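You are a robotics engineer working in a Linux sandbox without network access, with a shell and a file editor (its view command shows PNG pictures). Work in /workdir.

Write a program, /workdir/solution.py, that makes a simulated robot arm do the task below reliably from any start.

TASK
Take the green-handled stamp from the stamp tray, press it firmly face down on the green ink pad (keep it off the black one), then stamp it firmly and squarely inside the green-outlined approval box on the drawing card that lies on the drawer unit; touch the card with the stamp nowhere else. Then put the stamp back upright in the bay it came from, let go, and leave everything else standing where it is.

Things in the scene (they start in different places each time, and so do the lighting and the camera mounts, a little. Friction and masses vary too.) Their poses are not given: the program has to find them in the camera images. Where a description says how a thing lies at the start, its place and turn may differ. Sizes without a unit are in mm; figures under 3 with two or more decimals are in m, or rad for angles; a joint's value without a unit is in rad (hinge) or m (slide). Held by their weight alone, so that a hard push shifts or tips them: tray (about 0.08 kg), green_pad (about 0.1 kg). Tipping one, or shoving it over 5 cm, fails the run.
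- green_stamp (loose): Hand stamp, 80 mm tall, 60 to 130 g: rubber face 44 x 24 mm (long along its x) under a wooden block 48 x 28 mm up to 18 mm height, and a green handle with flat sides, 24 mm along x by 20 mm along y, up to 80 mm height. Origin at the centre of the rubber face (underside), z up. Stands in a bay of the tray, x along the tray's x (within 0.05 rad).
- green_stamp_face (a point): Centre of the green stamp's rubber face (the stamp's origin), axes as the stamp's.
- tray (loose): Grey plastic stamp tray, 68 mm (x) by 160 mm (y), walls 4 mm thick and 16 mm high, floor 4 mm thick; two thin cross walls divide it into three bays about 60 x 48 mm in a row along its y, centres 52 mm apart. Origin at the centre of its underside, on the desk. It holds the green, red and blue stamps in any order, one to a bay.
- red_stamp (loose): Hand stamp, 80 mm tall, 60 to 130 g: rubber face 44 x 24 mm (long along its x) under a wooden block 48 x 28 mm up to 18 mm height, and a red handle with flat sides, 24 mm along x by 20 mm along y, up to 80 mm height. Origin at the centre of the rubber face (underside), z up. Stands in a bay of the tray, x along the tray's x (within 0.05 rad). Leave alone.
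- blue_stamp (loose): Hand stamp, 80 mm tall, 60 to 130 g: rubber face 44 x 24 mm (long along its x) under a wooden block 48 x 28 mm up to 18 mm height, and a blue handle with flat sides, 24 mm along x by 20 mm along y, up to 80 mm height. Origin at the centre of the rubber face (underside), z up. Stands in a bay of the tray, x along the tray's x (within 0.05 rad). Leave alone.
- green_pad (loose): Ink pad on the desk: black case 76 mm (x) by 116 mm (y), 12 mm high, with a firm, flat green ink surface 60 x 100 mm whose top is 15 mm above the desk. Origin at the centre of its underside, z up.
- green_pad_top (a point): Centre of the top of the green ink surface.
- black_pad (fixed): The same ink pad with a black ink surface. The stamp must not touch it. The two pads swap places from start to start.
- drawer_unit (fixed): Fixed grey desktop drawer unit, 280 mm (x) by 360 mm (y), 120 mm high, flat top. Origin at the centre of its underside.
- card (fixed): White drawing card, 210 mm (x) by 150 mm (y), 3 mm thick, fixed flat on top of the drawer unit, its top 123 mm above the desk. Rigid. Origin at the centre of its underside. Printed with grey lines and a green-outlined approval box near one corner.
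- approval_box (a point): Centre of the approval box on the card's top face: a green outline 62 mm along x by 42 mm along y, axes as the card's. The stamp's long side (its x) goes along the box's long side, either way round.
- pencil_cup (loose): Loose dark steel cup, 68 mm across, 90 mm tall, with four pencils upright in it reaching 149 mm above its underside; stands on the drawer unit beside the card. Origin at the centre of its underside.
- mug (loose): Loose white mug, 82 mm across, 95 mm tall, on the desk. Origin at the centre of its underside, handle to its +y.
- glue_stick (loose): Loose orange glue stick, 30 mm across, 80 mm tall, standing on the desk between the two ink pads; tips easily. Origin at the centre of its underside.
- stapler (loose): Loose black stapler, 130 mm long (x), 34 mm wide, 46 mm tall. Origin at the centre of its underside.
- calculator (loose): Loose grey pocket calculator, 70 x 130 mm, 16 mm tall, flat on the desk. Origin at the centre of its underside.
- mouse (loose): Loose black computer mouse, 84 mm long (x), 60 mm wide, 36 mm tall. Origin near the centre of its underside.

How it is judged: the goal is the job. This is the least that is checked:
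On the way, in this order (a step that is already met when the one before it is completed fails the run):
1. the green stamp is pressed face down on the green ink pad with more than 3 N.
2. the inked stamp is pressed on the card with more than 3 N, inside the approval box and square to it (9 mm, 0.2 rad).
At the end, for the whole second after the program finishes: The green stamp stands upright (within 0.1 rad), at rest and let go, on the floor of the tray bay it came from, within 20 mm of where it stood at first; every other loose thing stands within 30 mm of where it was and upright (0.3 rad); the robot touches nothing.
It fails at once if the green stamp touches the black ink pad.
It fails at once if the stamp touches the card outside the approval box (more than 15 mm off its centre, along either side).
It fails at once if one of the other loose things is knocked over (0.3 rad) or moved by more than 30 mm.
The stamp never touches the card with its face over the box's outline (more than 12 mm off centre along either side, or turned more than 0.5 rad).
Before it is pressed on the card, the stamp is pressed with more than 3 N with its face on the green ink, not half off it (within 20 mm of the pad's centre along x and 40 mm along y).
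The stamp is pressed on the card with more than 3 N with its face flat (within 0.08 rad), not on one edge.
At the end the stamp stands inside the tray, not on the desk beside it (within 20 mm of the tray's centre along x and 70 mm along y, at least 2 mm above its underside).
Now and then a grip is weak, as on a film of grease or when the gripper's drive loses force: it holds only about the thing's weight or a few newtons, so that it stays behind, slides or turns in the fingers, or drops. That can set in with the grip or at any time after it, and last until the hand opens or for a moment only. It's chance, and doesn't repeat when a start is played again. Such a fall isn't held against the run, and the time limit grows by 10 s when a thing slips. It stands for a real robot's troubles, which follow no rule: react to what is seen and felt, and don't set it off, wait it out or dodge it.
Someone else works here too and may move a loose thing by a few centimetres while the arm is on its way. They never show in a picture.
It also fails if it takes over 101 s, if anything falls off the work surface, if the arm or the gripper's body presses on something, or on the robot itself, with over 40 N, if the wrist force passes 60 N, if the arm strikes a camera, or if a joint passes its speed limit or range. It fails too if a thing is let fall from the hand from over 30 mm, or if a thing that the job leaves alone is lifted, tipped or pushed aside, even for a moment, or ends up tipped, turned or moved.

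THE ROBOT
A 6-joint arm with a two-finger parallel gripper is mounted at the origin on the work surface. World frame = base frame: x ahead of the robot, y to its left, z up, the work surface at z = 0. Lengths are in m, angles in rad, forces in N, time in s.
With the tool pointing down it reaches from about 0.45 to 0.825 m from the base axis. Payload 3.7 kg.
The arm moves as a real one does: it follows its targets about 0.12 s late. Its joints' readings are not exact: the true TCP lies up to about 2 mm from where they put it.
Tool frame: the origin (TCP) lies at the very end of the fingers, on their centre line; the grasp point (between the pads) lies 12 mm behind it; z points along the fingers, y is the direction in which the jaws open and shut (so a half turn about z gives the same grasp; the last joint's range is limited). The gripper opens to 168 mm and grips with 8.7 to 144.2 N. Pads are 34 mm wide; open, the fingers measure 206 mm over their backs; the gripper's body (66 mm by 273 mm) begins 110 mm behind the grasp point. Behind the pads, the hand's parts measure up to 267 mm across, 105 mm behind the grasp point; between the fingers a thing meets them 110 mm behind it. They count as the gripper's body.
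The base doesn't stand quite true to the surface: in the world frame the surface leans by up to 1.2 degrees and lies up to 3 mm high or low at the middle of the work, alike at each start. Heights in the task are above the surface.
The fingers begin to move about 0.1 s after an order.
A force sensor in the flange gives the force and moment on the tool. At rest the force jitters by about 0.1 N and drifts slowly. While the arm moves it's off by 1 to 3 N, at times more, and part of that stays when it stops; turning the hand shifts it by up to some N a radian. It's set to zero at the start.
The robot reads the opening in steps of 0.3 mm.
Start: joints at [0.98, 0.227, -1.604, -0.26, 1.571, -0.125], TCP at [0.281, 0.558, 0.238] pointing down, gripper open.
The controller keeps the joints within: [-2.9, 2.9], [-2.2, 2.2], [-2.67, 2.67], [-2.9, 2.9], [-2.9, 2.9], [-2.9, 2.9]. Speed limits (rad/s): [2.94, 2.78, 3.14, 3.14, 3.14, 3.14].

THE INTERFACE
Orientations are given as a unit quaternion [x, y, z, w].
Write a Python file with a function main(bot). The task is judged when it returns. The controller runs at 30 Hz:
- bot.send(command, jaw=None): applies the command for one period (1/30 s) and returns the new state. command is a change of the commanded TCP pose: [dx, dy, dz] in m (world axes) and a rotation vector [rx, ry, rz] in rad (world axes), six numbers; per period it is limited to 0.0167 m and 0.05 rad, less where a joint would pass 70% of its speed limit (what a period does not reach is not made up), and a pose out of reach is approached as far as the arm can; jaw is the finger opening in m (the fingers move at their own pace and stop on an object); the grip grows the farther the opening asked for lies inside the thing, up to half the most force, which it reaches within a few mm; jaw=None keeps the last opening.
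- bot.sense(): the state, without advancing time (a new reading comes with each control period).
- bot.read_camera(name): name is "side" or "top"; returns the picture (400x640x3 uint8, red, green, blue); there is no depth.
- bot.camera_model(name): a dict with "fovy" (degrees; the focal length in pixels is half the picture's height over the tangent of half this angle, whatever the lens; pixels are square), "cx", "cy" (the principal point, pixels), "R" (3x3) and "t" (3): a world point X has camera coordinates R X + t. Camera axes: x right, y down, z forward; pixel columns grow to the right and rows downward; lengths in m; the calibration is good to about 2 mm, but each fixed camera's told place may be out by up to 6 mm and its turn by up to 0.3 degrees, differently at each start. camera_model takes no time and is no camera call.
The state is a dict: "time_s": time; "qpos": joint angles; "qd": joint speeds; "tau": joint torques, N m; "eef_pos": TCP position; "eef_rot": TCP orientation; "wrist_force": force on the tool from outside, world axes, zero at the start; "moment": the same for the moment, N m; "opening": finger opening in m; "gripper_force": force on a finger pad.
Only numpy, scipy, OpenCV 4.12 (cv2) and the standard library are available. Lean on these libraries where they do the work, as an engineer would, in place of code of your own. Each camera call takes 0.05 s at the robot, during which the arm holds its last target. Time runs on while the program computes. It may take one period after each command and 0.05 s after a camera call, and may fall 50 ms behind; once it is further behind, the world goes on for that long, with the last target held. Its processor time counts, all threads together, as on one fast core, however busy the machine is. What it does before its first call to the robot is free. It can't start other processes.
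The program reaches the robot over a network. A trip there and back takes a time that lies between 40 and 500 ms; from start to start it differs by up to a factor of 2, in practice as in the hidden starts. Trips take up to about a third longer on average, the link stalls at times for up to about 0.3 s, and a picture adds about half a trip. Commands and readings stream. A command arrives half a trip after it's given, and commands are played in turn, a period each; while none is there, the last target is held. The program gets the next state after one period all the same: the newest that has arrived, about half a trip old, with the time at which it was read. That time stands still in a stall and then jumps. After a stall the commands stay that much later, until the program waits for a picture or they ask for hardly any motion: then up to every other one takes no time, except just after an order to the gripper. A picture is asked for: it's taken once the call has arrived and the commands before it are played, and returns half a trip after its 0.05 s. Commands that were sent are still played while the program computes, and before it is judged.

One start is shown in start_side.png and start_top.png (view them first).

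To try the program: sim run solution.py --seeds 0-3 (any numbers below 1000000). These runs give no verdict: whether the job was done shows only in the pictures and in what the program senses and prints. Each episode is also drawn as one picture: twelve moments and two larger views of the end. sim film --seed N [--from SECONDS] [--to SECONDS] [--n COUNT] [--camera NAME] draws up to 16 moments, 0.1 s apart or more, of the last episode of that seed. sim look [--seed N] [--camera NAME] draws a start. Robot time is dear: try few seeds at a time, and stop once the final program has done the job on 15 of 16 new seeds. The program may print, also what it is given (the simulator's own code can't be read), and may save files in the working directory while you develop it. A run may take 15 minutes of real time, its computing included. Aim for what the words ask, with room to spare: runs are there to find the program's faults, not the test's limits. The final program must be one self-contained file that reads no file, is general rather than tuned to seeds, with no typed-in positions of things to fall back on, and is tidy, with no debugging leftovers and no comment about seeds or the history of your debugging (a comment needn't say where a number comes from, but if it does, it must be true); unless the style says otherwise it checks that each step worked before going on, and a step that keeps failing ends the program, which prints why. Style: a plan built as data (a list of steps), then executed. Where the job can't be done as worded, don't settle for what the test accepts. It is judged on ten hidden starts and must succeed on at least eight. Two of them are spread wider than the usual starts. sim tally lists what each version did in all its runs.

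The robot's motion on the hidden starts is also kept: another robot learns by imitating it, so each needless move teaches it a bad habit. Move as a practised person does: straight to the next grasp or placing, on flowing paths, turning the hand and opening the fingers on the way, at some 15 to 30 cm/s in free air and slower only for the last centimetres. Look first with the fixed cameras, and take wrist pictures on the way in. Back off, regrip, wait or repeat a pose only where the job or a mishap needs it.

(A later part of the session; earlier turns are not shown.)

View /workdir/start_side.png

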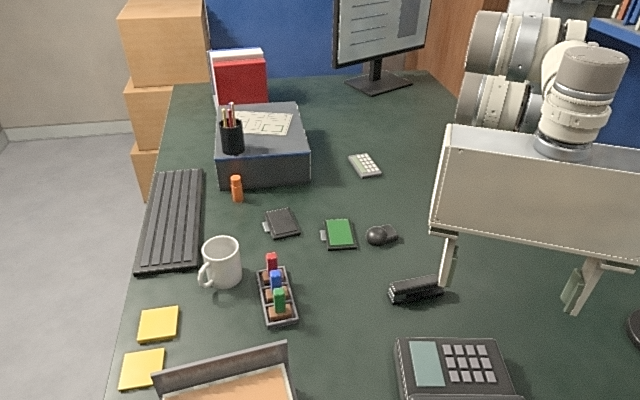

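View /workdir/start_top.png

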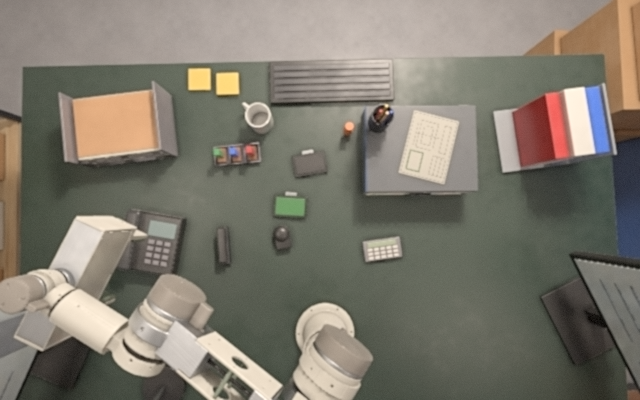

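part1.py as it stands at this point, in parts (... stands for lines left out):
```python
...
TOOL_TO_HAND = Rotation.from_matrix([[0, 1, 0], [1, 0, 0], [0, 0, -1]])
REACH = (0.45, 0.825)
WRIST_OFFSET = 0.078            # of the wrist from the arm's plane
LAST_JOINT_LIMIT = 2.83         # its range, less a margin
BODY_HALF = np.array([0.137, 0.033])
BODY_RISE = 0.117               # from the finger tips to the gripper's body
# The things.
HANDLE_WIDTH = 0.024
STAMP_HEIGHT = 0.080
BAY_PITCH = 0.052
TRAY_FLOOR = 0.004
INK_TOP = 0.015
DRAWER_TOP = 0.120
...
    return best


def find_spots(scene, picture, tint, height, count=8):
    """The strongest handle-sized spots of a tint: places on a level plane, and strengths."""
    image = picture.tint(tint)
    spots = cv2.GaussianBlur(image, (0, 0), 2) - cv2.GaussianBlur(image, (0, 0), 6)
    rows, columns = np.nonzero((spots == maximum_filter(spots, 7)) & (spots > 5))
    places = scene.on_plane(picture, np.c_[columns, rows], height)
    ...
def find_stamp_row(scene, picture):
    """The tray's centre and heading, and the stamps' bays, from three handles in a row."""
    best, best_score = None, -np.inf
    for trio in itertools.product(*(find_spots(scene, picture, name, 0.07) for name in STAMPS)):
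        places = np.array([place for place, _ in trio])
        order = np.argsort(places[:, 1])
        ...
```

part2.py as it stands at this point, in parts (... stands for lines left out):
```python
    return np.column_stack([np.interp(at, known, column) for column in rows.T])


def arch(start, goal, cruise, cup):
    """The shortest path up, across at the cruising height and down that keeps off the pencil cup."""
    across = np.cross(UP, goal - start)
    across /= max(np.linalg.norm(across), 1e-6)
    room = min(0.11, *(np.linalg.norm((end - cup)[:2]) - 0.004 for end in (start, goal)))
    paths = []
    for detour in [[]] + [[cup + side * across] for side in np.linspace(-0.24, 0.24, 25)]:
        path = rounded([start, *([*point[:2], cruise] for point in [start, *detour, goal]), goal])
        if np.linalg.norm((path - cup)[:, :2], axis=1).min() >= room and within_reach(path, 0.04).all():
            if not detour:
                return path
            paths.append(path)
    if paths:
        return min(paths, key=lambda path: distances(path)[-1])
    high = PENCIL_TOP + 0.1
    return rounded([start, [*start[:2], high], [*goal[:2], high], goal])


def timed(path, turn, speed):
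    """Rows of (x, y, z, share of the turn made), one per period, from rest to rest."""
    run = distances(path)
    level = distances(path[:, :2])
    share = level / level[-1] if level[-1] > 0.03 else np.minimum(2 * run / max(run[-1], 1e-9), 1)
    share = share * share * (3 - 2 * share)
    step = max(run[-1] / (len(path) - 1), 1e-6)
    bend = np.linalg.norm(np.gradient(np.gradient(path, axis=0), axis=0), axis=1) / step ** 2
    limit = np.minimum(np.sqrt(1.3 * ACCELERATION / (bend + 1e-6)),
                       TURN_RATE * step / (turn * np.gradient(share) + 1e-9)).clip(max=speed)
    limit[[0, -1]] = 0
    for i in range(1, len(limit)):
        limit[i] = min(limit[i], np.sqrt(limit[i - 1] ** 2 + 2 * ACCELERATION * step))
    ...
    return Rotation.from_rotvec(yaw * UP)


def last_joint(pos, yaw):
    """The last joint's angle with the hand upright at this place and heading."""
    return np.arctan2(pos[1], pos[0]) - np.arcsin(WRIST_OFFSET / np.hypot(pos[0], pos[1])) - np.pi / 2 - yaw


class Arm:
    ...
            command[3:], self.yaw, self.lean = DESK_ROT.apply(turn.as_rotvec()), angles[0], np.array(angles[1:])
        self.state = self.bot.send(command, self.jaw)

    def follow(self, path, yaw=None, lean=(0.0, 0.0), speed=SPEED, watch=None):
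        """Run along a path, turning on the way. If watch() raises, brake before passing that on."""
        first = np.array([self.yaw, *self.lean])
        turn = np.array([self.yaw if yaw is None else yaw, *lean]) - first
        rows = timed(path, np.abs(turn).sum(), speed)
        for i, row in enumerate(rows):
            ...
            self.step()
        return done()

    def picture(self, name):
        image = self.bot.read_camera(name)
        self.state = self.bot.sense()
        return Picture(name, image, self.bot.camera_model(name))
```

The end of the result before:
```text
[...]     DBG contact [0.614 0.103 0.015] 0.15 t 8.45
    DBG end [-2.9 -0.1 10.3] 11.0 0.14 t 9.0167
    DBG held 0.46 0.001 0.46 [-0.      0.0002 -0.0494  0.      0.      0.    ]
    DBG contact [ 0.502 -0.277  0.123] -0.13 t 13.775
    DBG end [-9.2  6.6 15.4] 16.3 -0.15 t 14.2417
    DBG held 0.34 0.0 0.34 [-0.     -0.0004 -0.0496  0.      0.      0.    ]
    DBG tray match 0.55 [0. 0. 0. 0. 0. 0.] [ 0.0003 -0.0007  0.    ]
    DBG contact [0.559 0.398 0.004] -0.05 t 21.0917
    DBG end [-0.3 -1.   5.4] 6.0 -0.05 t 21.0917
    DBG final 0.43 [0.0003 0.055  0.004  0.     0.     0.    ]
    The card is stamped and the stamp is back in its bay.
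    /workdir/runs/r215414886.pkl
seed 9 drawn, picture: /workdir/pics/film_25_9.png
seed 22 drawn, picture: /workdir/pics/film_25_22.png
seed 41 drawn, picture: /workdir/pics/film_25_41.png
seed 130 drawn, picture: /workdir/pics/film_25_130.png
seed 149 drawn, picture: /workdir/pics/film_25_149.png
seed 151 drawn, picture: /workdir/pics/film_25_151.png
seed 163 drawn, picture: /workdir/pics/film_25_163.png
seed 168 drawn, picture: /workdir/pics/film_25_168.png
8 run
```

```bash
cd /workdir; python3 - <<'E'
from an import *
for f,t in (('r214785351',6.0),('r214783986',2.8),('r215399330',2.9),('r215399670',2.4),('r215400791',5.9),('r215414066',6.9)):
    d,p=load('runs/%s.pkl'%f); pad=p[1]['scene']['mean'][24:27]
    k=[np.searchsorted(d['T'],x) for x in (t-.05,t+.05)]
    print(f,t,'look',p[3]['s']['time_s'],'dist',[np.linalg.norm(d['E'][i]-pad).round(3) for i in k],'xy',[np.linalg.norm((d['E'][i]-pad)[:2]).round(3) for i in k])
E
python3 show.py runs/r215399330.pkl runs/r215399670.pkl runs/r215400791.pkl runs/r215414066.pkl
```

View /workdir/a.png

View /workdir/pics/film_25_163.png

```text
r214785351 6.0 look 6.7 dist [np.float64(0.189), np.float64(0.174)] xy [np.float64(0.086), np.float64(0.058)]
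r214783986 2.8 look 7.2333 dist [np.float64(0.307), np.float64(0.289)] xy [np.float64(0.262), np.float64(0.247)]
r215399330 2.9 look 7.2583 dist [np.float64(0.287), np.float64(0.26)] xy [np.float64(0.24), np.float64(0.215)]
r215399670 2.4 look 6.5417 dist [np.float64(0.29), np.float64(0.265)] xy [np.float64(0.25), np.float64(0.231)]
r215400791 5.9 look 6.6917 dist [np.float64(0.207), np.float64(0.191)] xy [np.float64(0.114), np.float64(0.086)]
r215414066 6.9 look 7.5667 dist [np.float64(0.179), np.float64(0.165)] xy [np.float64(0.067), np.float64(0.041)]
```

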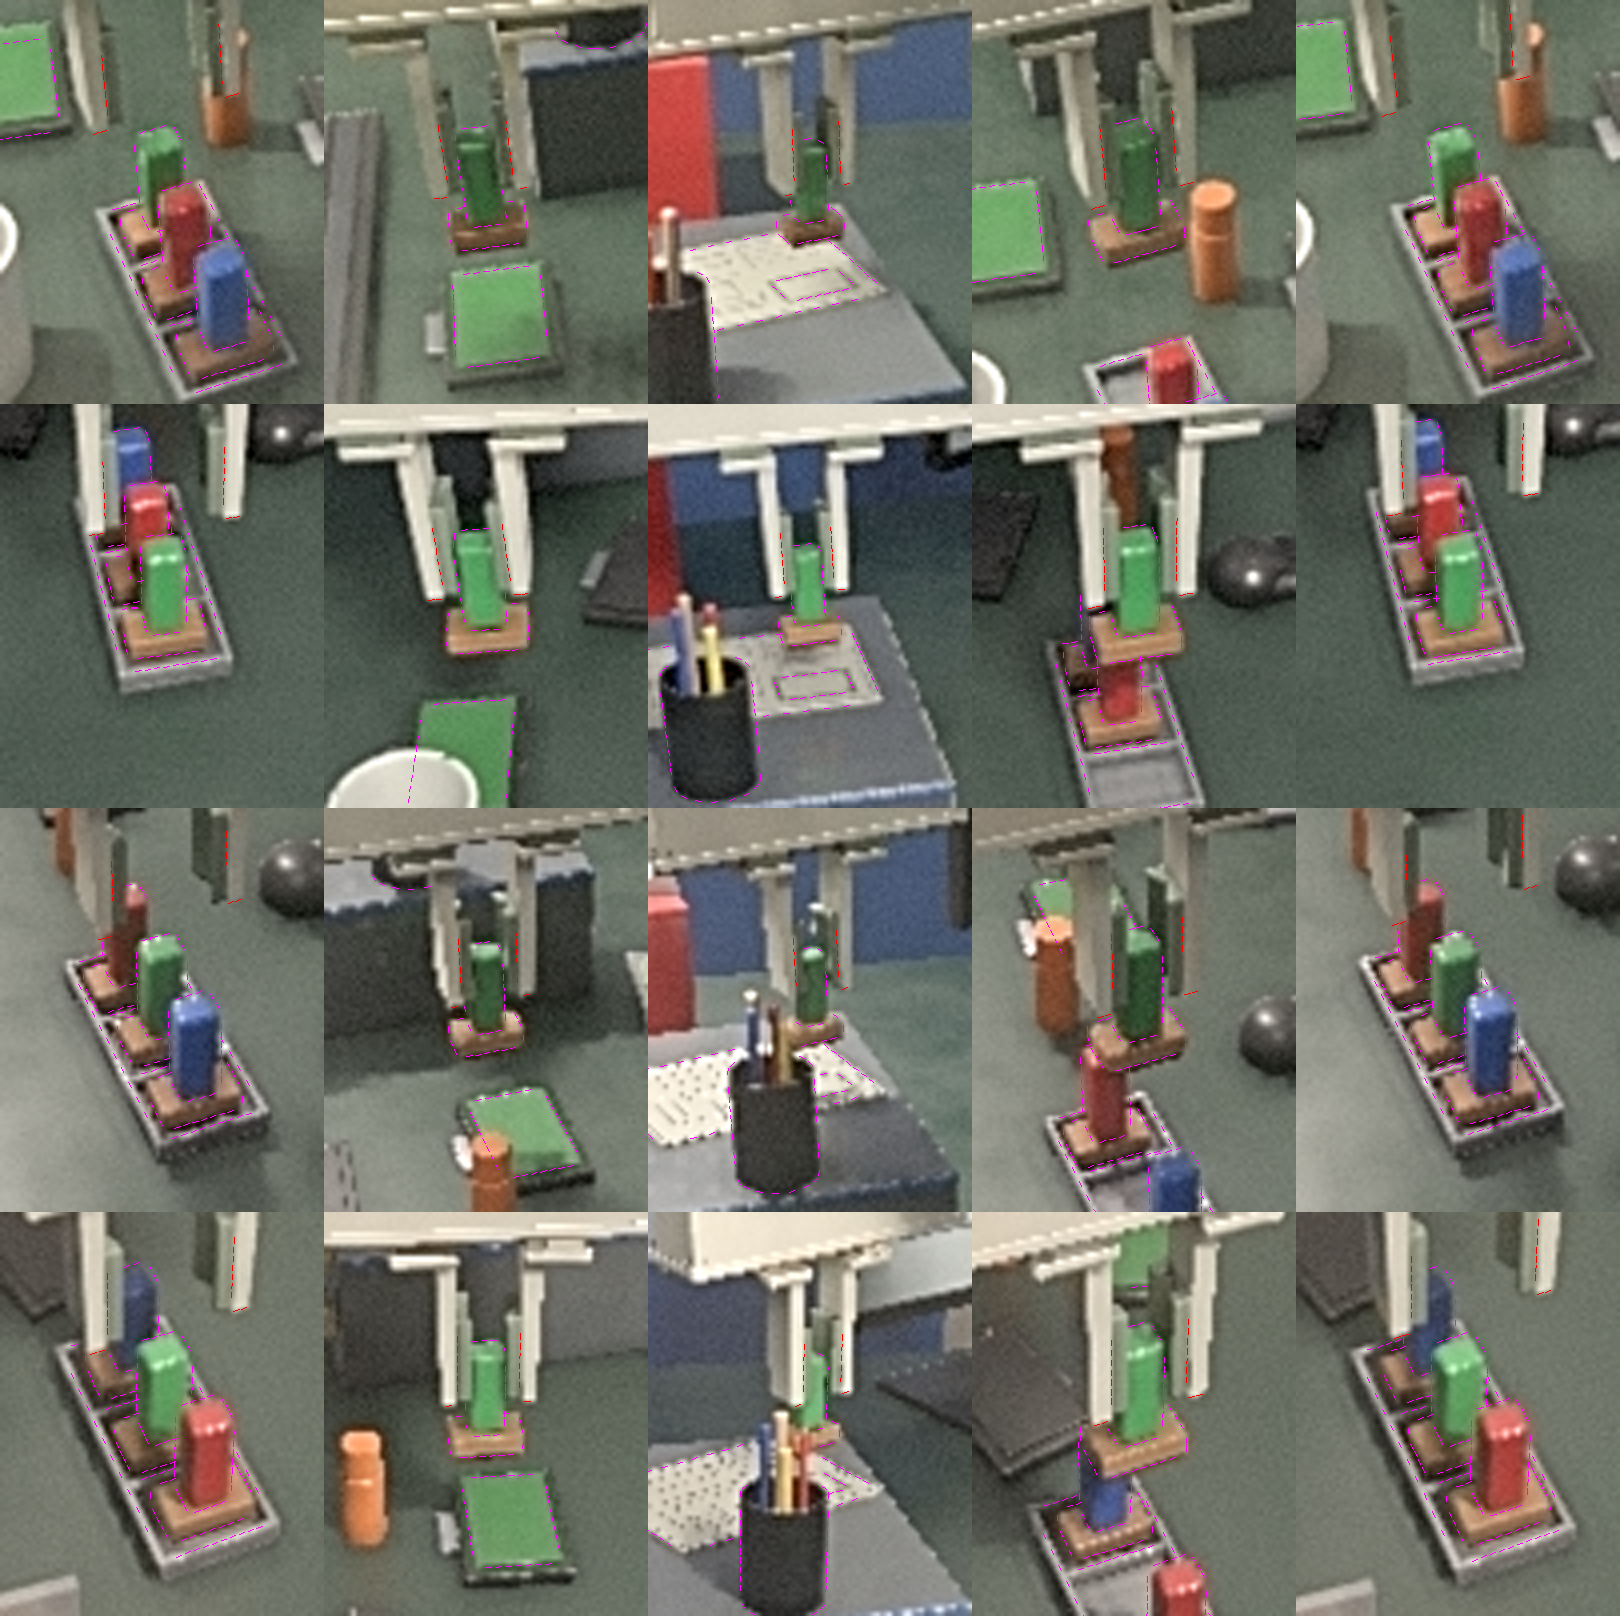

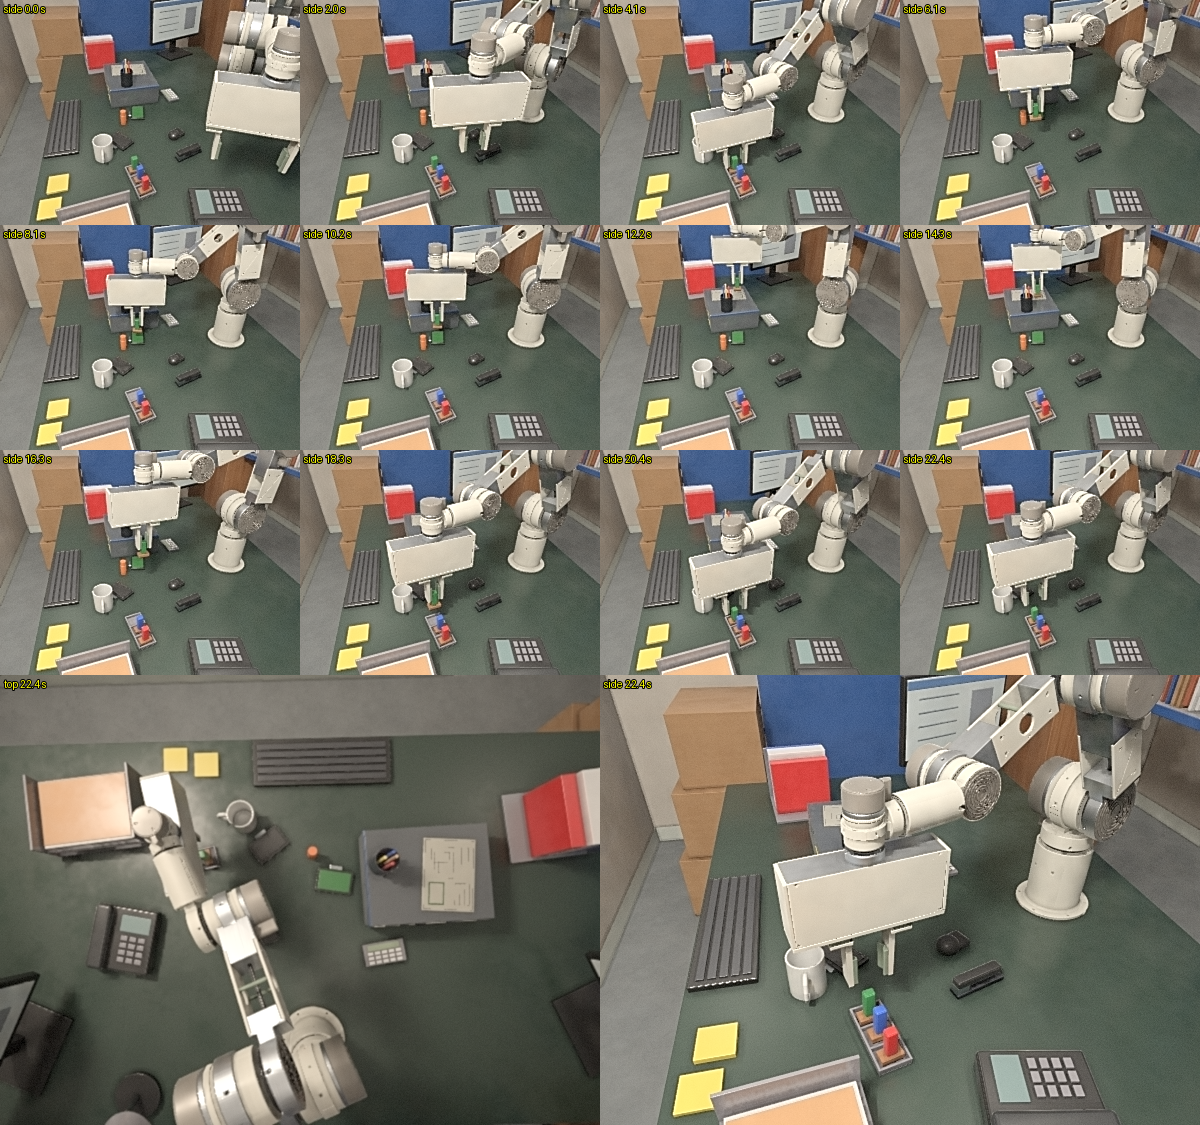

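```bash
cd /workdir; python3 - <<'E'
s=open('part1.py').read()
def rep(a,b):
    global s
    assert a in s,a
    s=s.replace(a,b)
rep('''def find_spots(scene, picture, tint, height, count=8):
    """The strongest handle-sized spots of a tint: places on a level plane, and strengths."""
    image = picture.tint(tint)
''','''def find_spots(scene, picture, image, height, count=8):
    """The strongest handle-sized spots in an image: places on a level plane, and strengths."""
''')
rep("find_spots(scene, picture, name, 0.07)","find_spots(scene, picture, picture.tint(name), 0.07)")
s+='''

def locate_stamp(scene, top, side, first_top):
    """Find the green stamp however it lies, from wood that was not in the first top picture."""
    attitudes = [(0.0, 0.0, yaw) for yaw in np.arange(0, np.pi, np.pi / 8)]
    attitudes += [(*tilt, yaw) for yaw in np.arange(0, 2 * np.pi, np.pi / 10)
                  for tilt in ((0.4, 0), (0.8, 0), (1.2, 0), (LYING_TILT[0], 0), (0, LYING_TILT[1]))]
    heights = np.r_[0.012:0.05:0.007, DRAWER_TOP + 0.012:DRAWER_TOP + 0.03:0.007]
    spots = [spot for spot, _ in find_spots(scene, top, top.tint("wood") - first_top.tint("wood"), 0.0, 3)]
    eye = scene.camera(top)[1]
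    blocks = [spot + (eye - spot) * height / eye[2] for spot in spots for height in heights]
    blocks = (np.reshape(blocks, (-1, 1, 3)) + grid(0.012, 0.012, 0.003)).reshape(-1, 3)
    bay = scene.pose("tray")
    blocks = np.vstack([blocks, bay[1] + (grid(0.01, 0.065, 0.003) + 0.015 * UP) @ bay[0].T])

    guesses = []
    for *tilt, yaw in attitudes:
        scene.put("green", spots[0] if spots else bay[1], yaw, [0.01] * 3 + [0.2] * 3, tilt=tilt)
        rot, pos = scene.pose("green")
        offsets = blocks - pos - 0.011 * rot[:, 2]
        match = scene.match([top, side], ["green"], offsets, occlusion=False)
        guesses.append((match.max(), pos + offsets[match.argmax()], yaw, tilt))

    best_match, best = 0.22, None
    before = scene.mean.copy(), scene.cov.copy()
    for _, pos, yaw, tilt in sorted(guesses, key=lambda guess: -guess[0])[:6]:
        scene.mean, scene.cov = before[0].copy(), before[1].copy()
        scene.put("green", pos, yaw, [0.005] * 3 + [0.08, 0.08, 0.2], tilt=tilt)
        scene.mean = scene.search([top, side], ["green"], grid(0.006, 0.006, 0.0015), np.linspace(-0.15, 0.15, 5))[0]
        scene.fit(top, ["green"])
        scene.fit(side, ["green"])
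        match = scene.match([top, side], ["green"], np.zeros((1, 3)))[0]
        print("DBG guess", round(_, 2), round(match, 2), scene["green"].round(3))
        if match > best_match:
            best_match, best = match, (scene.mean, scene.cov)
    if best is None:
        raise StepFailed("cannot see the stamp anywhere")
    scene.mean, scene.cov = best
'''
rep("BAY_PITCH = 0.052\n","LYING_TILT = (np.pi / 2 + 0.064, np.pi / 2 + 0.19)    # on its broad and on its narrow side\nBAY_PITCH = 0.052\n")
open('part1.py','w').write(s)

s=open('part2.py').read()
a=s.index("def arch");b=s.index("def timed")
s=s[:a]+'''def arch(start, goal, cruise, cup):
    """The shortest path up, across at the cruising height and down that keeps off the pencil cup."""
    if np.linalg.norm((goal - start)[:2]) < 0.02:
        return rounded([start, [*start[:2], goal[2]] if goal[2] > start[2] + 0.02 else (start + goal) / 2, goal])
    across = np.cross(UP, goal - start)
    across /= np.linalg.norm(across)
    room = min(0.11, *(np.linalg.norm((end - cup)[:2]) - 0.004 for end in (start, goal)))
    climb = [start] if start[2] < cruise else []
    paths = []
    for detour in [[]] + [[cup + side * across] for side in np.linspace(-0.24, 0.24, 25)]:
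        path = rounded([start, *([*point[:2], cruise] for point in [*climb, *detour, goal]), goal])
        if np.linalg.norm((path - cup)[:, :2], axis=1).min() >= room:
            if not detour:
                return path
            if within_reach(path, 0.02).all():
                paths.append(path)
    if paths:
        return min(paths, key=lambda path: distances(path)[-1])
    high = PENCIL_TOP + 0.1
    return rounded([start, [*start[:2], high], [*goal[:2], high], goal])


def descent(start, goal):
    """A short way down that makes any sideways correction first."""
    drop = 0.0 if np.linalg.norm((goal - start)[:2]) > 0.008 else min(0.02, (start[2] - goal[2]) / 2)
    return rounded([start, [*goal[:2], start[2] - drop], goal], drop=0.02)


'''+s[b:]
rep('''def last_joint(pos, yaw):
    """The last joint's angle with the hand upright at this place and heading."""
    return np.arctan2(pos[1], pos[0]) - np.arcsin(WRIST_OFFSET / np.hypot(pos[0], pos[1])) - np.pi / 2 - yaw
''','''def first_joint(pos, offset=WRIST_OFFSET):
    """The heading of the arm's plane when pos lies this far to its left."""
    return np.arctan2(pos[1], pos[0]) - np.arcsin(offset / np.hypot(pos[0], pos[1]))


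def last_joint(pos, yaw):
    """The last joint's angle with the hand upright at this place and heading."""
    return first_joint(pos) - np.pi / 2 - yaw


def body_room(pos, yaw, cup):
    """The gap, seen from above, between the gripper's body and the pencil cup."""
    beyond = np.abs(heading(-yaw).apply(cup - pos)[:2]) - BODY_HALF
    return np.linalg.norm(np.maximum(beyond, 0)) - CUP_RADIUS
''')
rep('''    def picture(self, name):
        image = self.bot.read_camera(name)
        self.state = self.bot.sense()
''','''    def picture(self, name):
        """Take a picture at rest. If the controller cut a move short, go on from where the arm is."""
        image = self.bot.read_camera(name)
        self.state = self.bot.sense()
        if np.abs(self.state["qd"]).max() < 0.05:
            yaw, pitch, roll = self.seen_rot.as_euler("ZYX")
            slip = np.array([wrap_half_turn(yaw - self.yaw), *([pitch, roll] - self.lean)])
            if np.linalg.norm(self.seen_pos - self.pos) > 0.005 or np.abs(slip).max() > 0.02:
                print("DBG resync", self.seen_pos - self.pos, slip)
                self.pos, self.yaw, self.lean = self.seen_pos, self.yaw + slip[0], self.lean + slip[1:]
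''')
rep("def follow(self, path, yaw=None, lean=(0.0, 0.0), speed","def follow(self, path, yaw=None, roll=0.0, speed")
rep("else yaw, *lean])","else yaw, 0.0, roll])")
open('part2.py','w').write(s)
s=open('part1.py').read()
rep("LAST_JOINT_LIMIT =","WRIST_RISE = 0.313              # from the finger tips to the wrist\nLAST_JOINT_LIMIT =")
open('part1.py','w').write(s)
E
cat > part3.py <<'E'


# ---------------------------------------------------------------- the job

GRIP_HEIGHT = 0.048             # of the finger tips above the stamp's face
JAW_OPEN = 0.052
JAW_SHUT = HANDLE_WIDTH - 0.0006        # a grip of about 25 N
JAW_TIGHT = 0.012
JAW_EMPTY = 0.017               # narrower than the handle either way
HOVER = {"pad": 0.065, "box": 0.040, "bay": 0.115}      # of the face above each target, for a look
CRUISE = {"pad": 0.140, "box": 0.190, "bay": 0.175}     # of the face above the desk, on the way there
NEAR_SPEED = 0.15
CREEP_SPEED = 0.010
LEAD = 0.0016                   # of the command over the arm's reading; bounds the force on contact
PRESS_FORCE = 9.0
TOUCH_FORCE = 2.5
FIRM_GRIP = 4.0
MOST_ROLL = 1.0                 # of the hand over the pad, with its body still above the desk's things
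TRIES = 4


class Job:
    """The steps of the job. Each checks its own outcome and raises StepFailed if it is bad."""

    def __init__(self, bot):
        self.arm = Arm(bot)
        self.home = self.arm.pos, self.arm.yaw      # from where the arm hides nothing
        self.first_top = None
        self.scene = None
        self.bay = None                 # -1, 0 or 1 along the tray
        self.hand_error = np.zeros(3)   # where the camera sees the hand, less the arm's reading
        self.rest_push = 0.0            # the force sensor's upward reading without contact
        self.depth = GRIP_HEIGHT        # of the held stamp's lowest point under the finger tips
        self.doubt = 0.0                # how far that may be out
        self.stood = None               # place and heading at which the stamp last stood
        self.tilt = 0.0                 # of a fallen stamp about the hand's x, against the hand
        self.on_narrow_side = False

    # ---- where to go

    @property
    def cup(self):
        return self.scene.place("cup")[0]

    def target(self, name):
        """Where the stamp's face should go, and its heading there."""
        if name == "box":
            return self.scene.place("box")
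        if name == "pad":
            return self.inking_spot()
        rot, pos = self.scene.pose("tray")
        return pos + rot @ [0, self.bay * BAY_PITCH, TRAY_FLOOR], self.scene.place("tray")[1]

    def inking_spot(self):
        """The spot nearest the ink's middle that keeps the gripper's body off the pencil cup."""
        (centre, pad_yaw), cup = self.scene.place("pad"), self.cup
        spots = []
        for shift, turn in itertools.product(np.linspace(-0.024, 0.024, 5), np.linspace(-0.3, 0.3, 7)):
            pos, yaw = centre + heading(pad_yaw).apply([0, shift, 0]), pad_yaw + turn
            spots.append((10 * max(0.035 - body_room(pos, yaw, cup), 0) + abs(shift) + 0.1 * abs(turn), pos, yaw))
        return min(spots, key=lambda spot: spot[0])[1:]

    def hand_yaw(self, *stations):
        """The hand's heading at the first (place, heading): of the ways round, the nearest
        one that leaves the last joint in its range there and, if it can, at all the stations."""
        def cost(flip):
            excess = [max(abs(last_joint(pos, wrap_half_turn(yaw) + flip)) - LAST_JOINT_LIMIT, 0)
                      for pos, yaw in stations]
            return excess[0], sum(excess), abs(wrap_half_turn(stations[0][1]) + flip - self.arm.yaw)

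        return wrap_half_turn(stations[0][1]) + min(np.pi * np.arange(-2, 2), key=cost)

    # ---- looking

    def look(self):
        """A side picture, with the camera's error corrected by the fingers in it."""
        arm, scene = self.arm, self.scene
        for _ in range(2):
            arm.step()
        picture = arm.picture("side")
        self.rest_push = arm.push
        scene.put("hand", arm.seen_pos, arm.yaw, [0.001] * 3 + [0] * 3, shape=hand_shape(arm.state["opening"]))
        scene.fit(picture, ["hand"], scene.align(picture, ["hand"]))
        self.hand_error = (scene["hand"][:3] - arm.seen_pos) * [1, 1, 0]
        return picture

    def track(self, picture, names, span=0.066):
        """Find a loose thing again, which someone may have moved."""
        scene = self.scene
        state, _ = scene.search([picture], names, grid(span, span, 0.003), np.linspace(-0.3, 0.3, 5))
        state, match = scene.search([picture], names, grid(0.005, 0.005, 0.001), np.linspace(-0.09, 0.09, 5), state)
        change = (state - scene.mean)[scene.slot[names[0]]]
        print("DBG", names[0], "match", round(match, 2), change.round(4), self.hand_error.round(4))
        if match < 0.15:
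            raise StepFailed(f"cannot see the {names[0]}")
        moved = np.linalg.norm(change[:2]) > 0.005 or abs(change[5]) > 0.1
        scene.loosen(names[0], flat_sigma(0.05, 0.3) if moved else flat_sigma(0.001, 0.01))
        scene.fit(picture, names, state)

    def check_held_stamp(self, picture):
        """See whether the stamp has slid down in the fingers."""
        scene = self.scene
        slides = np.arange(0, 0.035, 0.001)
        matches = scene.match([picture], ["green"], -slides[:, None] * UP)
        slide, state = slides[matches.argmax()], scene.mean.copy()
        slid = slide > 0.0025 and matches.max() > max(matches[0] + 0.06, 0.2)
        if slid:
            print(f"The stamp has slid {1000 * slide:.0f} mm in the fingers.")
            state[scene.slot["green"]][2] -= slide
            scene.loosen("green", [0, 0.001, 0.03, 0, 0, 0])
        scene.fit(picture, ["green"], state)
        print("DBG held", matches.max().round(2), round(slide, 4), matches[0].round(2), scene["green"].round(4))
        if slid:
            self.depth, self.doubt = -scene["green"][2], 0.004

    # ---- feeling

    def gripping(self):
        return self.arm.state["gripper_force"] > FIRM_GRIP

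    def watch_jaws(self):
        if self.arm.state["opening"] < JAW_EMPTY:
            raise StampLost("the stamp is not between the fingers")

    def watch_grip(self):
        """Squeeze harder while the grip feels slack; if the fingers then close, the stamp is gone."""
        self.watch_jaws()
        self.arm.jaw = JAW_SHUT if self.gripping() else JAW_TIGHT

    def watch_way(self):
        if self.arm.push - self.rest_push > 10:
            raise StepFailed("something is in the way")

    def open_hand(self):
        arm = self.arm
        arm.jaw = JAW_OPEN
        if not arm.wait(lambda: arm.state["opening"] > HANDLE_WIDTH + 0.002, 2.0):
            raise StepFailed("the fingers do not open")

    def close_hand(self, jaw=JAW_SHUT):
        """Grip the handle, afresh if the grip turns out slack."""
        arm = self.arm
        for _ in range(TRIES):
            arm.jaw = jaw
            arm.wait(lambda: arm.state["opening"] < HANDLE_WIDTH + 0.002, 2.0)
            if not arm.wait(self.gripping, 0.5):
                arm.jaw = JAW_TIGHT
                arm.wait(lambda: self.gripping() or arm.state["opening"] < JAW_EMPTY, 0.8)
            print("DBG grip", round(arm.state["gripper_force"], 1), arm.state["opening"])
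            self.watch_jaws()
            if arm.state["opening"] > HANDLE_WIDTH + 0.002:
                raise StampLost("the fingers did not close on the handle's flats")
            if self.gripping():
                return
            self.open_hand()
        raise StampLost("the grip stays slack")

    def note_grip(self):
        """The stamp stands at self.stood and the fingers are shut on it."""
        self.depth, self.doubt = self.arm.seen_pos[2] - self.stood[0][2], 0.0
        self.scene.put("green", -self.depth * UP, 0, [0.0003, 0.0015, 0.001, 0, 0, 0], parent="hand")

    def regrip(self):
        """Take a fresh grip on the stamp where it stands."""
        arm = self.arm
        self.open_hand()
        arm.follow(rounded([arm.pos, [*arm.pos[:2], self.stood[0][2] + GRIP_HEIGHT]]), speed=NEAR_SPEED)
        self.close_hand()
        self.note_grip()

    def bear_down(self, surface, force, seconds=PERIOD):
        """Creep down until the stamp has borne this force for a while; False if it gives way.

        Readings come late, so below the height at which contact is due the command stays
        within a short lead of the newest reading.
        """
        arm = self.arm
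        due = surface + self.depth
        lead, borne = LEAD, 0.0
        for _ in range(round(8 / PERIOD)):
            push, height = arm.push - self.rest_push, arm.seen_pos[2]
            if height < due - self.doubt - 0.004:
                break
            if push > force:
                borne += PERIOD
                if borne >= seconds:
                    print("DBG end", arm.state["wrist_force"].round(1), round(push, 1), round((height - due) * 1000, 2), "t", arm.state["time_s"])
                    return True
                z = arm.pos[2] + (0.0001 if push > 30 else 0)
            else:
                lead = min(lead + 0.001 * PERIOD * (push > TOUCH_FORCE), 2 * LEAD)
                z = np.clip(min(height - lead, due + self.doubt - 0.001), arm.pos[2] - CREEP_SPEED * PERIOD, arm.pos[2])
            arm.step([*arm.pos[:2], z])
        return False

    def lower(self, name):
        """Bring the held stamp's face to just above its target."""
        arm = self.arm
        pos, _ = self.stood = self.target(name)
        yaw = self.hand_yaw(self.stood)
        face = heading(yaw).apply([*self.scene["green"][:2], -self.depth])
        goal = pos - face - self.hand_error + (0.0025 + self.doubt) * UP
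        arm.follow(descent(arm.pos, goal), yaw, speed=NEAR_SPEED, watch=self.watch_way)

    # ---- the steps

    def survey(self):
        self.first_top = self.arm.picture("top")
        self.scene, self.bay = survey(self.first_top, self.arm.picture("side"))

    def reach(self):
        arm, scene = self.arm, self.scene
        pos, yaw = scene.place("green")
        above = pos + (STAMP_HEIGHT + 0.03) * UP
        if pos[2] < DRAWER_TOP - 0.01 and body_room(pos, yaw, self.cup) < 0.003:
            raise StepFailed("the hand would strike the pencil cup")
        arm.jaw = JAW_OPEN
        arm.follow(arch(arm.pos, above, above[2] + 0.06, self.cup), self.hand_yaw((pos, yaw), *map(self.target, HOVER)))
        if scene.parent["green"] == "tray":
            self.track(self.look(), TRAY_GROUP)
        else:
            self.track(self.look(), ["green"], 0.021)

    def grasp(self):
        arm = self.arm
        pos, _ = self.stood = self.scene.place("green")
        arm.follow(descent(arm.pos, pos + GRIP_HEIGHT * UP - self.hand_error), self.hand_yaw(self.stood),
                   speed=NEAR_SPEED, watch=self.watch_way)
        self.close_hand()
        self.note_grip()

    def carry(self, name):
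        arm, scene = self.arm, self.scene
        pos, yaw = self.target(name)
        hang = self.depth * UP
        cruise = max(CRUISE[name], self.stood[0][2] + 0.05)
        path = arch(arm.pos - hang, pos + HOVER[name] * UP, cruise, self.cup) + hang
        arm.follow(path, self.hand_yaw((pos, yaw)), watch=self.watch_grip)
        picture = self.look()
        if not self.gripping():
            arm.jaw = JAW_TIGHT
            arm.wait(lambda: self.gripping() or arm.state["opening"] < JAW_EMPTY, 0.6)
        self.watch_grip()
        self.check_held_stamp(picture)
        if name == "box":
            scene.fit(picture, ["card", "box"])
        else:
            self.track(picture, ["pad"] if name == "pad" else ["tray", "red", "blue"])

    def press(self, name):
        self.lower(name)
        for _ in range(TRIES):
            pressed = self.bear_down(self.stood[0][2], PRESS_FORCE, 0.25)
            depth = self.arm.seen_pos[2] - self.stood[0][2]
            if not (pressed and self.gripping() and abs(depth - GRIP_HEIGHT) < 0.005):
                print("The stamp has shifted in the fingers; taking a fresh grip.")
                self.regrip()
            elif self.doubt or abs(depth - self.depth) > 0.001:
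                self.note_grip()
            if pressed:
                return
        raise StepFailed("the stamp will not bear a firm press")

    def set_down(self):
        self.lower("bay")
        self.bear_down(TRAY_FLOOR, TOUCH_FORCE)
        self.open_hand()

    def withdraw(self):
        arm, scene = self.arm, self.scene
        arm.follow(rounded([arm.pos, [*arm.pos[:2], STAMP_HEIGHT + 0.05]]))
        scene.put("green", (0, self.bay * BAY_PITCH, TRAY_FLOOR), 0, flat_sigma(0.01, 0.2), parent="tray")
        state, match = scene.search([self.look()], ["green"], grid(0.008, 0.012, 0.001), np.linspace(-0.2, 0.2, 5))
        print("DBG final", round(match, 2), state[scene.slot["green"]].round(4))
        if match < 0.23:
            self.stood = None
            raise StampLost("the stamp does not stand in its bay")

    # ---- the steps after a loss

    def find_stamp(self):
        """Look where the stamp last stood, else all over. Returns the steps that stand it up, if needed."""
        arm, scene = self.arm, self.scene
        self.open_hand()
        stood, self.stood = self.stood, None
        if stood:
            scene.put("green", *stood, flat_sigma(0.03, 0.3))
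            picture = self.look()
            state, match = scene.search([picture], ["green"], grid(0.016, 0.016, 0.002), np.linspace(-0.3, 0.3, 5))
            print("DBG refind", round(match, 2), state[scene.slot["green"]].round(4))
            if match > 0.32:
                scene.fit(picture, ["green"], state)
                return []
        arm.follow(arch(arm.pos, self.home[0], self.home[0][2] + 0.01, self.cup), self.home[1])
        side, top = self.look(), arm.picture("top")
        self.track(top, ["pad"])
        locate_stamp(scene, top, side, self.first_top)
        rot, pos = scene.pose("green")
        tilt = np.arccos(rot[2, 2])
        if tilt > 0.2:
            return [PICK_UP_FALLEN] + [LAY_AND_REGRIP] * int(tilt > MOST_ROLL) + [STAND_UP]
        floors = np.array([0.0, TRAY_FLOOR, INK_TOP, DRAWER_TOP, CARD_TOP])
        pos[2] = floors[np.abs(floors - pos[2]).argmin()]
        scene.put("green", pos, scene.place("green")[1], flat_sigma(0.003, 0.05))
        return []

    def pick_up_fallen(self):
        """Grip a fallen stamp's handle from straight above, across the way it leans."""
        arm, scene = self.arm, self.scene
        rot, pos = scene.pose("green")
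        axis = rot[:, 2]
        self.on_narrow_side = abs(rot[2, 0]) > abs(rot[2, 1])
        flats = rot[:, int(self.on_narrow_side)]
        lowest = min((part.corners @ rot.T + pos)[:, 2].min() for part in SHAPES["green"])
        goal = pos + FALLEN_GRIP * axis - 0.005 * UP
        goal[2] = max(goal[2], lowest + 0.007, 0.007)
        yaw = self.hand_yaw((goal, np.arctan2(flats[1], flats[0])))
        if goal[2] + BODY_RISE < PENCIL_TOP + 0.005 and body_room(goal, yaw, self.cup) < 0.003:
            raise StampLost("it lies too near the pencil cup")
        above = goal + 0.10 * UP
        arm.follow(arch(arm.pos, above, max(above[2] + 0.03, 0.19), self.cup), yaw)
        self.look()
        arm.follow(descent(arm.pos, goal - self.hand_error), speed=0.08, watch=self.watch_way)
        self.close_hand(JAW_TIGHT)
        self.tilt = np.arctan2(-heading(-yaw).apply(axis)[1], axis[2])
        self.depth, self.doubt = goal[2] - lowest, 0.005

    def put_on_pad(self, offset, yaw, roll):
        """Take the fallen stamp over the pad, let it down with the hand at this attitude and let go."""
        arm = self.arm
        goal = self.scene.place("pad")[0] + offset + (self.depth + self.doubt + 0.002) * UP
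        above = np.array([*goal[:2], 0.2])
        if np.linalg.norm((goal - arm.pos)[:2]) < 0.03 or abs(yaw - arm.yaw) > 0.3:
            arm.follow(rounded([arm.pos, [*arm.pos[:2], max(arm.pos[2] + 0.05, 0.2)]]), watch=self.watch_jaws)
        arm.follow(arch(arm.pos, above, 0.22, self.cup), yaw, watch=self.watch_jaws)
        if roll:
            arm.follow(rounded([arm.pos, goal + 0.05 * UP]), roll=roll, watch=self.watch_jaws)
        arm.follow(rounded([arm.pos, goal]), roll=roll, speed=NEAR_SPEED, watch=self.watch_jaws)
        arm.wait(lambda: arm.seen_pos[2] < goal[2] + 0.002, 1.0)
        self.rest_push = arm.push
        self.bear_down(INK_TOP, TOUCH_FORCE)
        self.open_hand()

    def lay_and_regrip(self):
        """Lay the stamp on the pad, handle to the left, and grip it again with the hand leant towards its axis."""
        arm = self.arm
        (centre, pad_yaw), side = self.scene.place("pad"), np.sign(self.tilt)
        offset = heading(pad_yaw).apply([0, FALLEN_GRIP - STAMP_HEIGHT / 2, 0])
        self.put_on_pad(offset, pad_yaw - np.pi * (side > 0), 0.0)
        goal, roll = centre + offset + 0.0135 * UP, side * 0.62
        arm.follow(rounded([arm.pos, arm.pos + 0.04 * UP, goal]), roll=roll, speed=NEAR_SPEED)
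        self.close_hand(JAW_TIGHT)
        self.tilt = side * LYING_TILT[int(self.on_narrow_side)] - roll

    def stand_up(self):
        """Stand the stamp on the pad. The hand rolls to the left, out of the arm's plane, where it is free."""
        arm, centre = self.arm, self.scene.place("pad")[0]
        roll = -np.clip(self.tilt, -MOST_ROLL, MOST_ROLL)
        yaw = first_joint(centre, WRIST_OFFSET - WRIST_RISE * np.sin(abs(roll))) - np.pi * (roll > 0)
        self.depth, self.doubt = FALLEN_GRIP, 0.008
        self.put_on_pad(np.zeros(3), yaw, roll)
        arm.follow(rounded([arm.pos, arm.pos + 0.04 * UP]), roll=roll)
        arm.follow(rounded([arm.pos, [*arm.pos[:2], 0.18]]))
        self.scene.put("green", centre, yaw + np.pi / 2 * self.on_narrow_side, flat_sigma(0.01, 0.1))


# ---------------------------------------------------------------- the plan

# `approach` lists the steps that lead up to a step again when it has failed;
# `holding` tells whether these start with the stamp in the hand.
Step = namedtuple("Step", "label action args approach holding", defaults=[(), (), True])

REACH_STAMP = Step("reach for the stamp", Job.reach, holding=False)
GRASP = Step("grasp the stamp", Job.grasp, approach=[REACH_STAMP], holding=False)
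TO_PAD = Step("carry the stamp to the green pad", Job.carry, ["pad"])
TO_BOX = Step("carry the stamp to the approval box", Job.carry, ["box"])
TO_BAY = Step("carry the stamp to its bay", Job.carry, ["bay"])
SET_DOWN = Step("set the stamp down", Job.set_down, approach=[TO_BAY])

PLAN = [
    Step("look over the desk", Job.survey),
    REACH_STAMP,
    GRASP,
    TO_PAD,
    Step("ink the stamp", Job.press, ["pad"], approach=[TO_PAD]),
    TO_BOX,
    Step("stamp the card", Job.press, ["box"], approach=[TO_BOX]),
    TO_BAY,
    SET_DOWN,
    Step("withdraw the hand", Job.withdraw, approach=[TO_BAY, SET_DOWN]),
]

FIND_STAMP = Step("find the lost stamp", Job.find_stamp)
PICK_UP_FALLEN = Step("pick up the fallen stamp", Job.pick_up_fallen)
LAY_AND_REGRIP = Step("take a slanted grip on the fallen stamp", Job.lay_and_regrip)
STAND_UP = Step("stand the stamp up", Job.stand_up)
RAISING = [PICK_UP_FALLEN, LAY_AND_REGRIP, STAND_UP]


def remedy(step, failure, rest):
    """The steps that follow a failed one."""
    if step in RAISING:
        return [FIND_STAMP] + [later for later in rest if later not in RAISING]
    again = [*step.approach, step]
    if isinstance(failure, StampLost):
        again = [FIND_STAMP] + [REACH_STAMP, GRASP] * step.holding + again
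    return again + rest


def run(job, plan):
    """Execute the steps in order, with any that they call for. Returns whether all worked."""
    steps, failures = list(plan), Counter()
    while steps:
        step, *steps = steps
        print("DBG >", step.label, job.arm.state["time_s"])
        try:
            steps = (step.action(job, *step.args) or []) + steps
        except StepFailed as failure:
            print(f"Could not {step.label}: {failure}.")
            failures[step.label] += 1
            if failures[step.label] == TRIES:
                print(f"Giving up after {TRIES} tries.")
                return False
            steps = remedy(step, failure, steps)
    return True


def main(bot):
    if run(Job(bot), PLAN):
        print("The card is stamped and the stamp is back in its bay.")
E
sed -i 's/^JAW_OPEN = 0.052/FALLEN_GRIP = 0.056             # the same along a fallen stamp\nJAW_OPEN = 0.052/' part3.py
python3 - <<'E'
s=open('part3.py').read()
s=s.replace('''            self.track(self.look(), ["green"], 0.021)
''','''            try:
                self.track(self.look(), ["green"], 0.021, 0.27)
            except StepFailed:
                raise StampLost("the stamp does not stand where it was thought to") from None
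''').replace("span=0.066):","span=0.066, least=0.15):").replace("if match < 0.15:","if match < least:")
open('part3.py','w').write(s)
E
cat > mishap.py <<'E'


# ---- staged mishaps (development only)
_MODE='MODE'
_send=_Bot.send; _st=dict(n=0,done=False,step='')
_carry=Job.carry
def _s(s,c,j=None):
    z=s.cmd[2]; k=_st
    if not k['done']:
        if _MODE=='drop1' and k['step']=='pad' and z>0.17: k['n']+=1; go=k['n']>6
        elif _MODE=='drop2' and k['step']=='box' and z>0.20: k['n']+=1; go=k['n']>4
        elif _MODE=='drop3' and k['step']=='bay' and s.cmd[1]>-0.02: go=True
        elif _MODE=='behind' and k['step'] in('pad','box','bay') and k['step'] not in k: k[k['step']]=1; k['open']=22; go=False
        else: go=False
        if go: k['done']=True; k['open']=8; print('DBG staged drop at',s.cmd.round(3))
    if k.get('open',0)>0: k['open']-=1; j=0.0262
    return _send(s,c,j)
_Bot.send=_s
_follow=Arm.follow
def _fo(self,path,yaw=None,roll=0.0,speed=SPEED,watch=None):
    import sys
    f=sys._getframe(1); _st['step']=f.f_locals['name'] if f.f_code.co_name=='carry' else ''
    try: return _follow(self,path,yaw,roll,speed,watch)
    finally: _st['step']=''
Arm.follow=_fo
E
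cat > mk.sh <<'E'
cat part1.py part2.py part3.py logger.py > dev.py
[ -n "$1" ] && (cat dev.py; sed "s/'MODE'/'$1'/" mishap.py) > devm.py
true
E
sh mk.sh behind; sim run devm.py --seeds 0;  sh mk.sh drop1; sim run devm.py --seeds 1
```

```text
seed 0: ran (47.35 s, 0.42 s of it while the program computed)
  peaks (forces smoothed over 0.04 s; joint_speed as a share of its limit): {'wrist_N': 12.41, 'joint_speed': 0.39}
  printed:
    DBG > look over the desk 0.0
    DBG > reach for the stamp 0.5
    DBG tray match 0.53 [0. 0. 0. 0. 0. 0.] [ 0.0002 -0.0002  0.    ]
    DBG > grasp the stamp 3.0
    DBG grip 11.6 0.024069
    DBG > carry the stamp to the green pad 4.4833
    Could not carry the stamp to the green pad: the stamp is not between the fingers.
    DBG > find the lost stamp 5.775
    DBG refind 0.5 [ 0.5772  0.4239  0.004   0.      0.     -0.2982]
    DBG > reach for the stamp 6.5333
    DBG green match 0.49 [ 0.     0.001  0.     0.     0.    -0.06 ] [-0.0001  0.0001  0.    ]
    DBG > grasp the stamp 8.125
    DBG grip 37.5 0.024408
    DBG > carry the stamp to the green pad 9.525
    DBG held 0.49 0.0 0.49 [-0.     -0.0001 -0.0491  0.      0.      0.    ]
    DBG pad match 0.48 [0. 0. 0. 0. 0. 0.] [-0.0001  0.0001  0.    ]
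    DBG > ink the stamp 12.0667
    DBG end [-4.8  0.1 10.7] 11.6 0.08 t 14.075
    DBG > carry the stamp to the approval box 14.075
    Could not carry the stamp to the approval box: the stamp is not between the fingers.
    DBG > find the lost stamp 15.375
    DBG refind 0.47 [ 0.5066  0.141   0.015   0.      0.     -0.1967]
    DBG > reach for the stamp 16.1333
    DBG green match 0.48 [0.001 0.001 0.    0.    0.    0.045] [-0.0007  0.0003 -0.    ]
    DBG > grasp the stamp 17.7
    DBG grip 10.8 0.024069
    DBG > carry the stamp to the approval box 19.0917
    DBG held 0.49 0.001 0.49 [-0.      0.0004 -0.0494  0.      0.      0.    ]
    DBG > stamp the card 22.2917
    DBG end [-9.9  1.4 10.2] 11.3 -0.3 t 24.125
    DBG > carry the stamp to its bay 24.125
    Could not carry the stamp to its bay: the stamp is not between the fingers.
    DBG > find the lost stamp 25.4167
    DBG refind 0.44 [ 0.5104 -0.3125  0.123   0.      0.      0.5154]
    DBG > reach for the stamp 26.1833
    DBG green match 0.5 [-0.004  0.     0.     0.     0.    -0.24 ] [0. 0. 0.]
    DBG > grasp the stamp 28.3833
    DBG grip 71.9 0.02712
    Could not grasp the stamp: the fingers did not close on the handle's flats.
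    DBG > find the lost stamp 31.3417
    DBG refind 0.47 [ 0.5049 -0.3129  0.123   0.      0.      0.0155]
    DBG > reach for the stamp 31.7167
    DBG green match 0.5 [0.   0.   0.   0.   0.   0.09] [ 0.0004  0.0001 -0.    ]
    DBG > grasp the stamp 32.8667
    DBG grip 72.0 0.026103
    Could not grasp the stamp: the fingers did not close on the handle's flats.
    DBG > find the lost stamp 35.7
    DBG refind 0.47 [ 0.5038 -0.3134  0.123   0.      0.     -0.0378]
    DBG > reach for the stamp 36.0583
    DBG green match 0.5 [ 0.002 -0.001  0.     0.     0.     0.09 ] [ 0.0005 -0.     -0.    ]
    DBG > grasp the stamp 37.2167
    DBG grip 72.0 0.025764
    DBG > carry the stamp to its bay 38.5833
    DBG held 0.29 0.001 0.29 [-0.0001 -0.0006 -0.0488  0.      0.      0.    ]
    DBG tray match 0.59 [0.    0.001 0.    0.    0.    0.   ] [ 0.0002 -0.0003  0.    ]
    DBG > set the stamp down 42.375
    DBG end [-1.6 -0.   3.8] 4.1 0.08 t 44.3333
    DBG > withdraw the hand 44.6333
    DBG final 0.5 [0.0006 0.0533 0.004  0.     0.     0.2   ]
    The card is stamped and the stamp is back in its bay.
    /workdir/runs/r215675286.pkl
seed 0 drawn, picture: /workdir/pics/film_26_0.png
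1 run
seed 1: ran (53.73 s, 0.83 s of it while the program computed)
  peaks (forces smoothed over 0.04 s; joint_speed as a share of its limit): {'wrist_N': 18.83, 'joint_speed': 0.54}
  printed:
    DBG > look over the desk 0.0
    DBG > reach for the stamp 0.3417
    DBG tray match 0.5 [0. 0. 0. 0. 0. 0.] [-0.      0.0003  0.    ]
    DBG > grasp the stamp 2.55
    DBG grip 21.9 0.024069
    DBG > carry the stamp to the green pad 3.9583
    DBG staged drop at [0.487 0.307 0.181]
    Could not carry the stamp to the green pad: the stamp is not between the fingers.
    DBG > find the lost stamp 5.8167
    DBG refind 0.08 [0.493  0.3994 0.004  0.     0.     0.6034]
    DBG pad match 0.42 [0. 0. 0. 0. 0. 0.] [-0.0003 -0.0002  0.    ]
    DBG guess 0.39 0.43 [ 0.548  0.194  0.031 -0.136  1.82   0.624]
    DBG guess 0.35 0.31 [0.554 0.196 0.035 1.582 0.015 2.293]
    DBG guess 0.34 0.32 [0.554 0.196 0.035 1.59  0.025 2.303]
    DBG guess 0.34 0.43 [ 0.549  0.193  0.03  -0.106  1.82   0.654]
    DBG guess 0.32 0.43 [ 0.549  0.195  0.029 -0.116  1.804  0.619]
    DBG guess 0.3 0.34 [ 0.547  0.206  0.034  1.603 -0.027  2.102]
    DBG > pick up the fallen stamp 9.275
    DBG grip 72.0 0.019662
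    DBG > take a slanted grip on the fallen stamp 14.3833
    DBG end [ 1.5  1.2 -0.3] 2.5 0.35 t 20.6833
    DBG grip 72.0 0.019662
    DBG > stand the stamp up 22.475
    DBG end [-8.   6.7 -2. ] 3.1 2.41 t 31.1833
    DBG > reach for the stamp 33.5833
    DBG resync [0.00565599 0.00334106 0.00068289] [ 0.21716057 -0.00538481  0.00080491]
    DBG green match 0.48 [-0.013  0.006  0.     0.     0.     0.   ] [-0.0007  0.0002 -0.    ]
    DBG > grasp the stamp 35.575
    DBG grip 37.0 0.025764
    DBG > carry the stamp to the green pad 36.95
    DBG held 0.48 0.001 0.48 [ 0.     -0.0001 -0.0491  0.      0.      0.    ]
    DBG pad match 0.51 [-0.001  0.     0.     0.     0.     0.   ] [ 0.0003 -0.0001  0.    ]
    DBG > ink the stamp 38.7417
    DBG end [-10.1   7.6  10.8] 12.1 -0.14 t 40.3417
    DBG > carry the stamp to the approval box 40.3417
    DBG held 0.39 0.002 0.38 [ 0.     -0.0001 -0.0494  0.      0.      0.    ]
    DBG > stamp the card 43.9833
    DBG end [-17.2  10.3  15.4] 16.1 -0.4 t 45.4417
    DBG > carry the stamp to its bay 45.4417
    DBG held 0.31 0.0 0.31 [-0.      0.0015 -0.0496  0.      0.      0.    ]
    DBG tray match 0.57 [0.    0.001 0.    0.    0.    0.   ] [ 0.0006  0.0002 -0.    ]
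    DBG > set the stamp down 49.1417
    DBG end [-10.9   3.4  11.8] 12.3 -0.3 t 50.95
    DBG > withdraw the hand 51.1833
    DBG final 0.45 [-0.0003  0.0022  0.004   0.      0.      0.1   ]
    The card is stamped and the stamp is back in its bay.
    /workdir/runs/r215715330.pkl
seed 1 drawn, picture: /workdir/pics/film_27_1.png
1 run
```

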